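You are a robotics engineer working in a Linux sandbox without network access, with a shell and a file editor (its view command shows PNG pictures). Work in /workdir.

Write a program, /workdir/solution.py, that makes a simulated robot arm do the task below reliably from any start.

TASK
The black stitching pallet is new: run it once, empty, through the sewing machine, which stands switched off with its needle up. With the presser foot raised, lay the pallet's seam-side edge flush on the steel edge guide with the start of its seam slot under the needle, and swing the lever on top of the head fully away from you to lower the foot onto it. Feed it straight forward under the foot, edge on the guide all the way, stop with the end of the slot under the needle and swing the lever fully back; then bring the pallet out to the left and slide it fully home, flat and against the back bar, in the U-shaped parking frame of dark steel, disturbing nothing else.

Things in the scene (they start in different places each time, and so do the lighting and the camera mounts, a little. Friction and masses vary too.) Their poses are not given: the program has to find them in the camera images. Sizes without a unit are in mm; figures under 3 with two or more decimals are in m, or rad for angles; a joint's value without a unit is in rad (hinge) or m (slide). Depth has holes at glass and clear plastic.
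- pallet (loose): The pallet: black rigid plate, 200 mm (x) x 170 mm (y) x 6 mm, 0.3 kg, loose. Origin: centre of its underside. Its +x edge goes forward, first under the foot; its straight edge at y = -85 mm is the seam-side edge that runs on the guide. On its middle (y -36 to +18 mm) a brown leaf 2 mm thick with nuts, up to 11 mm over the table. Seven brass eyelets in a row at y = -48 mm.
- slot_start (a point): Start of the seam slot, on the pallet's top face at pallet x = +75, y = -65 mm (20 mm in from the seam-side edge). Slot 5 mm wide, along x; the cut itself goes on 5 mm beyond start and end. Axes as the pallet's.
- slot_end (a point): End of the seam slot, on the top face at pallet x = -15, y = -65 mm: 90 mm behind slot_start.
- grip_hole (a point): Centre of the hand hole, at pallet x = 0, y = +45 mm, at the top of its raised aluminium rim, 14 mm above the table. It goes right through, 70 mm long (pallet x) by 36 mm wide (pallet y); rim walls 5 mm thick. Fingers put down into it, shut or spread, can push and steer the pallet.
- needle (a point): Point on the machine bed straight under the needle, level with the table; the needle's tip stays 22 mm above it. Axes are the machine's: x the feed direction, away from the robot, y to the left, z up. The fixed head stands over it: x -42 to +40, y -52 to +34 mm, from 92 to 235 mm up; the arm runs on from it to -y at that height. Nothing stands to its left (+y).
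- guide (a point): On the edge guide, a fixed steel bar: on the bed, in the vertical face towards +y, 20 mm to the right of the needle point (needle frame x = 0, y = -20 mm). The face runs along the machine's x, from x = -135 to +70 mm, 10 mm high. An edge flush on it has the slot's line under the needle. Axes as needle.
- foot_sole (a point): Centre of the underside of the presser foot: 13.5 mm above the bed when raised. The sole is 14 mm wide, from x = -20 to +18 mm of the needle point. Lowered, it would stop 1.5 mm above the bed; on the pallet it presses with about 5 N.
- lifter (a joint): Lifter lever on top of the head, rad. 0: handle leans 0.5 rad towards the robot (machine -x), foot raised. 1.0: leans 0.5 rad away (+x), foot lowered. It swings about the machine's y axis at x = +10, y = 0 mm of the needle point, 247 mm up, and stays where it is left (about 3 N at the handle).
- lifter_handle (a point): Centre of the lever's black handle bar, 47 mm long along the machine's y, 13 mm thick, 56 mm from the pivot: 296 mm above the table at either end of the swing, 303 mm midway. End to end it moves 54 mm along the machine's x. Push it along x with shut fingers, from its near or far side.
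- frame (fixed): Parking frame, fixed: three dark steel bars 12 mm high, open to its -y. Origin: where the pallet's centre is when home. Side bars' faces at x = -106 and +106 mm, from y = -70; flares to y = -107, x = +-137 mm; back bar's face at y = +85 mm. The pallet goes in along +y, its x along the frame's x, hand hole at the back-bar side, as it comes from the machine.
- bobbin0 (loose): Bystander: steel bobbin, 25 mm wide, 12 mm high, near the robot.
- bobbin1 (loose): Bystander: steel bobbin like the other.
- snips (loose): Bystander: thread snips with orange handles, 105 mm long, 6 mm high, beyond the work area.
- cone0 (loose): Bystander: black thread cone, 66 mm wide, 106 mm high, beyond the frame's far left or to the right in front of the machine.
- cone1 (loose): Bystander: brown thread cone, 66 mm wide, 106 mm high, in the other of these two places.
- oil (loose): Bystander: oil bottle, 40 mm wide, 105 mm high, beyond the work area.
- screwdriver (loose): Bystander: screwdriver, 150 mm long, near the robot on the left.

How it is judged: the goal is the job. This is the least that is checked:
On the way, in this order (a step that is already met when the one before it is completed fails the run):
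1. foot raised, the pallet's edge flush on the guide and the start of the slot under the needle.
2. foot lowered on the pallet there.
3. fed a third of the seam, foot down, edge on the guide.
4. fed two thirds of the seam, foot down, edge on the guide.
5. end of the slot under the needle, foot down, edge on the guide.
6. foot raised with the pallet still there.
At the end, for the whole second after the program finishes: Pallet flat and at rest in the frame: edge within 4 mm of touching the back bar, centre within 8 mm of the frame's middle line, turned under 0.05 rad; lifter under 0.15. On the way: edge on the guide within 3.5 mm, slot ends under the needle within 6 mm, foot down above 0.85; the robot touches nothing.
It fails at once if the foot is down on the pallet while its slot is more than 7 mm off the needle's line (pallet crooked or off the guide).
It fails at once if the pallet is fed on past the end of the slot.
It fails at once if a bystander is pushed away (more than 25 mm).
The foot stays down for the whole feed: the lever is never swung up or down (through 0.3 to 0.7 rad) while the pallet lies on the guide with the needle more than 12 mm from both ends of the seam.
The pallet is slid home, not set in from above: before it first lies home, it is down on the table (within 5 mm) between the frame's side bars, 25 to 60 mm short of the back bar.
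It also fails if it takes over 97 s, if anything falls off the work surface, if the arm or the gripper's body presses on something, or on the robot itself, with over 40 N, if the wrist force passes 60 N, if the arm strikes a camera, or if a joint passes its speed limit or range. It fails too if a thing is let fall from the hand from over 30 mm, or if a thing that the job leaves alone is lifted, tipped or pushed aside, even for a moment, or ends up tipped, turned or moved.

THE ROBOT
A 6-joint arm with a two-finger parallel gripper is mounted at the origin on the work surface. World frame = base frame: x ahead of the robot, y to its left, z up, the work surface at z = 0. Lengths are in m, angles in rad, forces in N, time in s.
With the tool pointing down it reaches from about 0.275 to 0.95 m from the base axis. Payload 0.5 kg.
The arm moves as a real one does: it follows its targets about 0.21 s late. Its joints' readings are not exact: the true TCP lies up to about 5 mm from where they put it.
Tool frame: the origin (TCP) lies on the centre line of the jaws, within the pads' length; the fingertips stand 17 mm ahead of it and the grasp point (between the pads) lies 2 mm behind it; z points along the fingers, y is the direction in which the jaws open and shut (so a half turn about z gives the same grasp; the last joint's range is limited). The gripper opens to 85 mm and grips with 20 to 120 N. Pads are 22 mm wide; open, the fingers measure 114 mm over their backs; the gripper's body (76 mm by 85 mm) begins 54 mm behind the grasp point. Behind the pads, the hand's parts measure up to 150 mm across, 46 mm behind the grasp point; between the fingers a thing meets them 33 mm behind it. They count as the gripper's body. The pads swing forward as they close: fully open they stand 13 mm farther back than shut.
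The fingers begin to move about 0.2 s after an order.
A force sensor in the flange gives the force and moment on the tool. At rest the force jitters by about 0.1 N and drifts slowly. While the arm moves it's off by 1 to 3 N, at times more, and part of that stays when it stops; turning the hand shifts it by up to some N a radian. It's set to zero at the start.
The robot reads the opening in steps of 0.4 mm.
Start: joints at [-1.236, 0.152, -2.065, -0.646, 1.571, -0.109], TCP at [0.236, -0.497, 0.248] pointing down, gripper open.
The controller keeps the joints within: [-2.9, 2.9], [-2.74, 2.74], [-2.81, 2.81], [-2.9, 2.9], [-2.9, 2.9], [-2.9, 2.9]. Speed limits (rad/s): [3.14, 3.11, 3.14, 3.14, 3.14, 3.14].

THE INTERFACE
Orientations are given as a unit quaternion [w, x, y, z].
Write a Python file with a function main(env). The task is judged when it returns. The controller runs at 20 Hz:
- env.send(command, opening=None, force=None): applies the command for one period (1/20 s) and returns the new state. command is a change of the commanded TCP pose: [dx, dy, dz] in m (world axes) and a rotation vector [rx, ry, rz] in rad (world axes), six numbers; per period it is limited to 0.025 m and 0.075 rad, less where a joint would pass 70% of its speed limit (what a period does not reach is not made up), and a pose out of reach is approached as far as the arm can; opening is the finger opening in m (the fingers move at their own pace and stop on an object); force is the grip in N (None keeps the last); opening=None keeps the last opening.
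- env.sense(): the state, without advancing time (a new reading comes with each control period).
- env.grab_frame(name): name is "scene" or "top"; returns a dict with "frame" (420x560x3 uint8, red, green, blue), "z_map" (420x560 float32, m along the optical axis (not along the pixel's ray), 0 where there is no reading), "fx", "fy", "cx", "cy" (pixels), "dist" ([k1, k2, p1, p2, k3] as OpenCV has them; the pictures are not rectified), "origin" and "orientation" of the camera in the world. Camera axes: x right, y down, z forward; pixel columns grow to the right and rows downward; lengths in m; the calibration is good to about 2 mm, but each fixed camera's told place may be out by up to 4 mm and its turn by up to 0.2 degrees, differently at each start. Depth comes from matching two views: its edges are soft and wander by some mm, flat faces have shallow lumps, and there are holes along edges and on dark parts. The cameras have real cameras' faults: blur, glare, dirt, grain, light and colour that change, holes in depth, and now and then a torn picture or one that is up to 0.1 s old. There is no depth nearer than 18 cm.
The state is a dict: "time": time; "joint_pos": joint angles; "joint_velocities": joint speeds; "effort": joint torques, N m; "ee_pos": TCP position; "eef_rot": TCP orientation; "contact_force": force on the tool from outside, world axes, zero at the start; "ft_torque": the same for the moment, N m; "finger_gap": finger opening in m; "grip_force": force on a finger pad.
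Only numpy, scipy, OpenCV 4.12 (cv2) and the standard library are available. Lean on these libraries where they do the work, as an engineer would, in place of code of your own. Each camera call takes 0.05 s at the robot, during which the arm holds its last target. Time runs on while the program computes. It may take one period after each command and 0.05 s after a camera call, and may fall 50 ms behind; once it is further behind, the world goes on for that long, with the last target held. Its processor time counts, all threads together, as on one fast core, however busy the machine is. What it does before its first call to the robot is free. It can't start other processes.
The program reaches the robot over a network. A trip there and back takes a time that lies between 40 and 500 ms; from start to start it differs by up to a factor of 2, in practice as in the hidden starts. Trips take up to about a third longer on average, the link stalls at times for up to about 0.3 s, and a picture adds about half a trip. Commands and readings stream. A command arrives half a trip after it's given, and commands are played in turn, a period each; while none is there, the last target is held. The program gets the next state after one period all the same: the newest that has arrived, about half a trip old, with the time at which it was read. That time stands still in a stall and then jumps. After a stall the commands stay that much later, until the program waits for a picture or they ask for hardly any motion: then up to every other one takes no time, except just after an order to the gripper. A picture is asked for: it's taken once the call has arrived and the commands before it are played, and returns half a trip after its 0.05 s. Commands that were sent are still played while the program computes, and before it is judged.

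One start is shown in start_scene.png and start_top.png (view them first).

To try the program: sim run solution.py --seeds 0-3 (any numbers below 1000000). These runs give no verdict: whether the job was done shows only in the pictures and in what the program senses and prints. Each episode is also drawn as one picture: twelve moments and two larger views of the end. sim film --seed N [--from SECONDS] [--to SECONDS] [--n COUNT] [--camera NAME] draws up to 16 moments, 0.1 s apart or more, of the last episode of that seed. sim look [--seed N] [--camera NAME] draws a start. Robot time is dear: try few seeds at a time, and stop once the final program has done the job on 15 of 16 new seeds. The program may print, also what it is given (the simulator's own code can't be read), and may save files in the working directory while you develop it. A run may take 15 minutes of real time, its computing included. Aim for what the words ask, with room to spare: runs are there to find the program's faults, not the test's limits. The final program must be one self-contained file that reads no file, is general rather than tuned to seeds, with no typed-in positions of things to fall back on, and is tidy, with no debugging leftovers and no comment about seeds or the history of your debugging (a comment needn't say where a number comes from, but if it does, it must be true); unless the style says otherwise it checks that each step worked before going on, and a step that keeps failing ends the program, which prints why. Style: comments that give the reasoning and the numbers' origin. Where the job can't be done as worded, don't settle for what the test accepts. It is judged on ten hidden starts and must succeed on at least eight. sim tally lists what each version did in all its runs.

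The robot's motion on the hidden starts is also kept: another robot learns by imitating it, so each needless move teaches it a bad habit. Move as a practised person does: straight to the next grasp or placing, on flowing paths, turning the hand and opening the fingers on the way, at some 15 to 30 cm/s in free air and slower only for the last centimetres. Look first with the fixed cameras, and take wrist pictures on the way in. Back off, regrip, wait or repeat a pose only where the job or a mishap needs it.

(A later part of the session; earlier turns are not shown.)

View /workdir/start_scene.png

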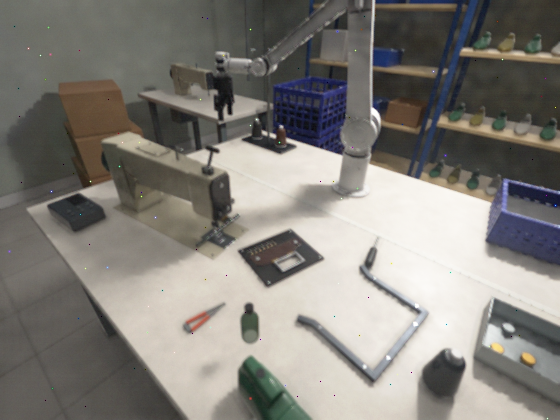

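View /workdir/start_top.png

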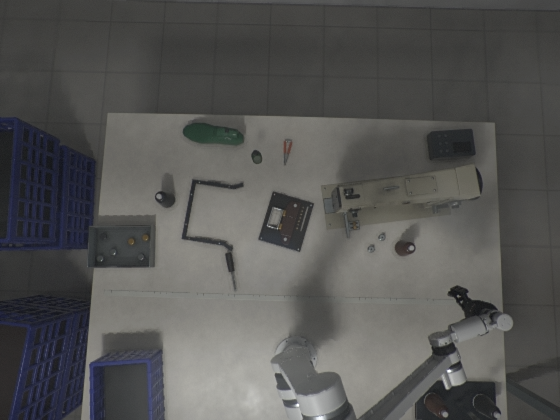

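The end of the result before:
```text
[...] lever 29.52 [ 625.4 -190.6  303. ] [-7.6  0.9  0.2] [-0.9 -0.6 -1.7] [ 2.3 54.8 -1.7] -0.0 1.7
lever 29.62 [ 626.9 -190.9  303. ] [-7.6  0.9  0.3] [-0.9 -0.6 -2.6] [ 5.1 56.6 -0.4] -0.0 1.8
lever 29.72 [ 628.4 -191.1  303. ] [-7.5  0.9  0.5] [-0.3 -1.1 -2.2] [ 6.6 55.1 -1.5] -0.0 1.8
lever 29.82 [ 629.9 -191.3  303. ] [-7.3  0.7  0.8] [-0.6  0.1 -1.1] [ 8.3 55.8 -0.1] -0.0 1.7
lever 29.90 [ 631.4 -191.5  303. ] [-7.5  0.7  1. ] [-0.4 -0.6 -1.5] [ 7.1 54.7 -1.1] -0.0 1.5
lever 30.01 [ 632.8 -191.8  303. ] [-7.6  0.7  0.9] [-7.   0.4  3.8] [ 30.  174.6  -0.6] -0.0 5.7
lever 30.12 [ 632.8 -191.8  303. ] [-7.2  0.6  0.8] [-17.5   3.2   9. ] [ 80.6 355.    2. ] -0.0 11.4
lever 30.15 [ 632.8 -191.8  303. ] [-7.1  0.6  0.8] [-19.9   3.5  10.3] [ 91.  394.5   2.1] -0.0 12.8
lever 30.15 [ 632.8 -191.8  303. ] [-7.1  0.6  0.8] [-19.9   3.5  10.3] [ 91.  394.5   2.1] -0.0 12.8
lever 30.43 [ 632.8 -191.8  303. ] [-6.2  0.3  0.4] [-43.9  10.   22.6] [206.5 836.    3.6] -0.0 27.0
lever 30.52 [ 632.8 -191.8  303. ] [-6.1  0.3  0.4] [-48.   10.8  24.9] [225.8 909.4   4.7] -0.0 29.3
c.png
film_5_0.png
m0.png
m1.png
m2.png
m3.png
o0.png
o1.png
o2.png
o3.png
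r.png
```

View /workdir/pics/film_5_0.png

```bash
cd /workdir; cat > v4.py <<'E'
from per import *
import pickle
np.set_printoptions(precision=4,suppress=True)
log,pics=pickle.load(open("data/exp.pkl","rb"))
ims=[]
for tag,s,a,b in pics:
    v=View([a]); t=View([b]); print(tag,s["ee_pos"],s["joint_pos"])
    for w in (v,t):
        c=w.proj(s["ee_pos"][None])[0]
        im=cv2.getRectSubPix(w.rgb[...,::-1].astype(np.uint8),(120,120),tuple(c.astype(float)))
        im=cv2.resize(im,None,fx=4,fy=4,interpolation=cv2.INTER_CUBIC); cv2.circle(im,(240,240),3,(0,0,255),-1); ims.append(im)
        if w is v:
            h=cv2.getRectSubPix(np.nan_to_num(w.z).astype(np.float32),(120,120),tuple(np.round(c)+.5)); 
            d=(s["ee_pos"]-w.o)@w.R[:,2]
            ims.append(cv2.resize(cv2.applyColorMap(np.clip((h-d+.1)/.2*255,0,255).astype(np.uint8),cv2.COLORMAP_TURBO),None,fx=4,fy=4,interpolation=cv2.INTER_NEAREST))
cv2.imwrite("pics/r.png",np.hstack([np.vstack(ims[i:i+3]) for i in range(0,len(ims),3)]))
E
python3 v4.py
```

View /workdir/pics/r.png

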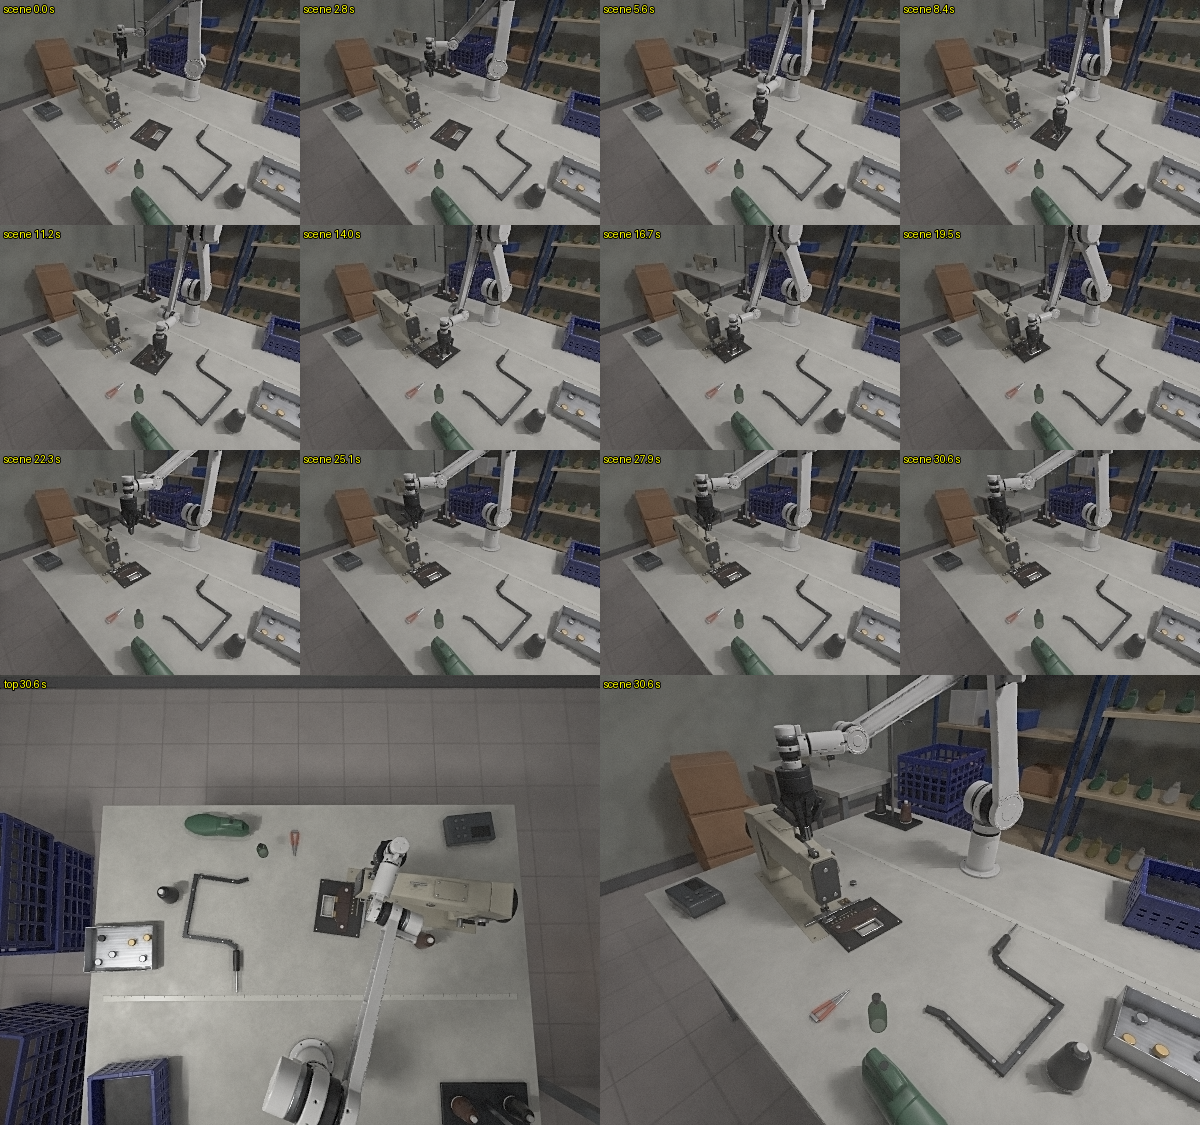

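```text
hover [0.514  0.0893 0.081 ] [ 0.0568  0.4633 -2.2521 -1.1452  1.5708  1.4925]
spread [0.5147 0.0897 0.0191] [ 0.0576  0.6357 -2.2442 -1.3099  1.5708  1.4932]
slide [ 0.5515 -0.0581  0.0188] [-0.2133  0.6624 -2.1584 -1.25    1.5709  1.5092]
guide [ 0.5508 -0.0686  0.019 ] [-0.2357  0.6624 -2.1581 -1.2504  1.5806  1.4845]
up [ 0.5582 -0.1807  0.3054] [-0.4155  0.1538 -1.8973 -0.4795  1.5709  1.3074]
```

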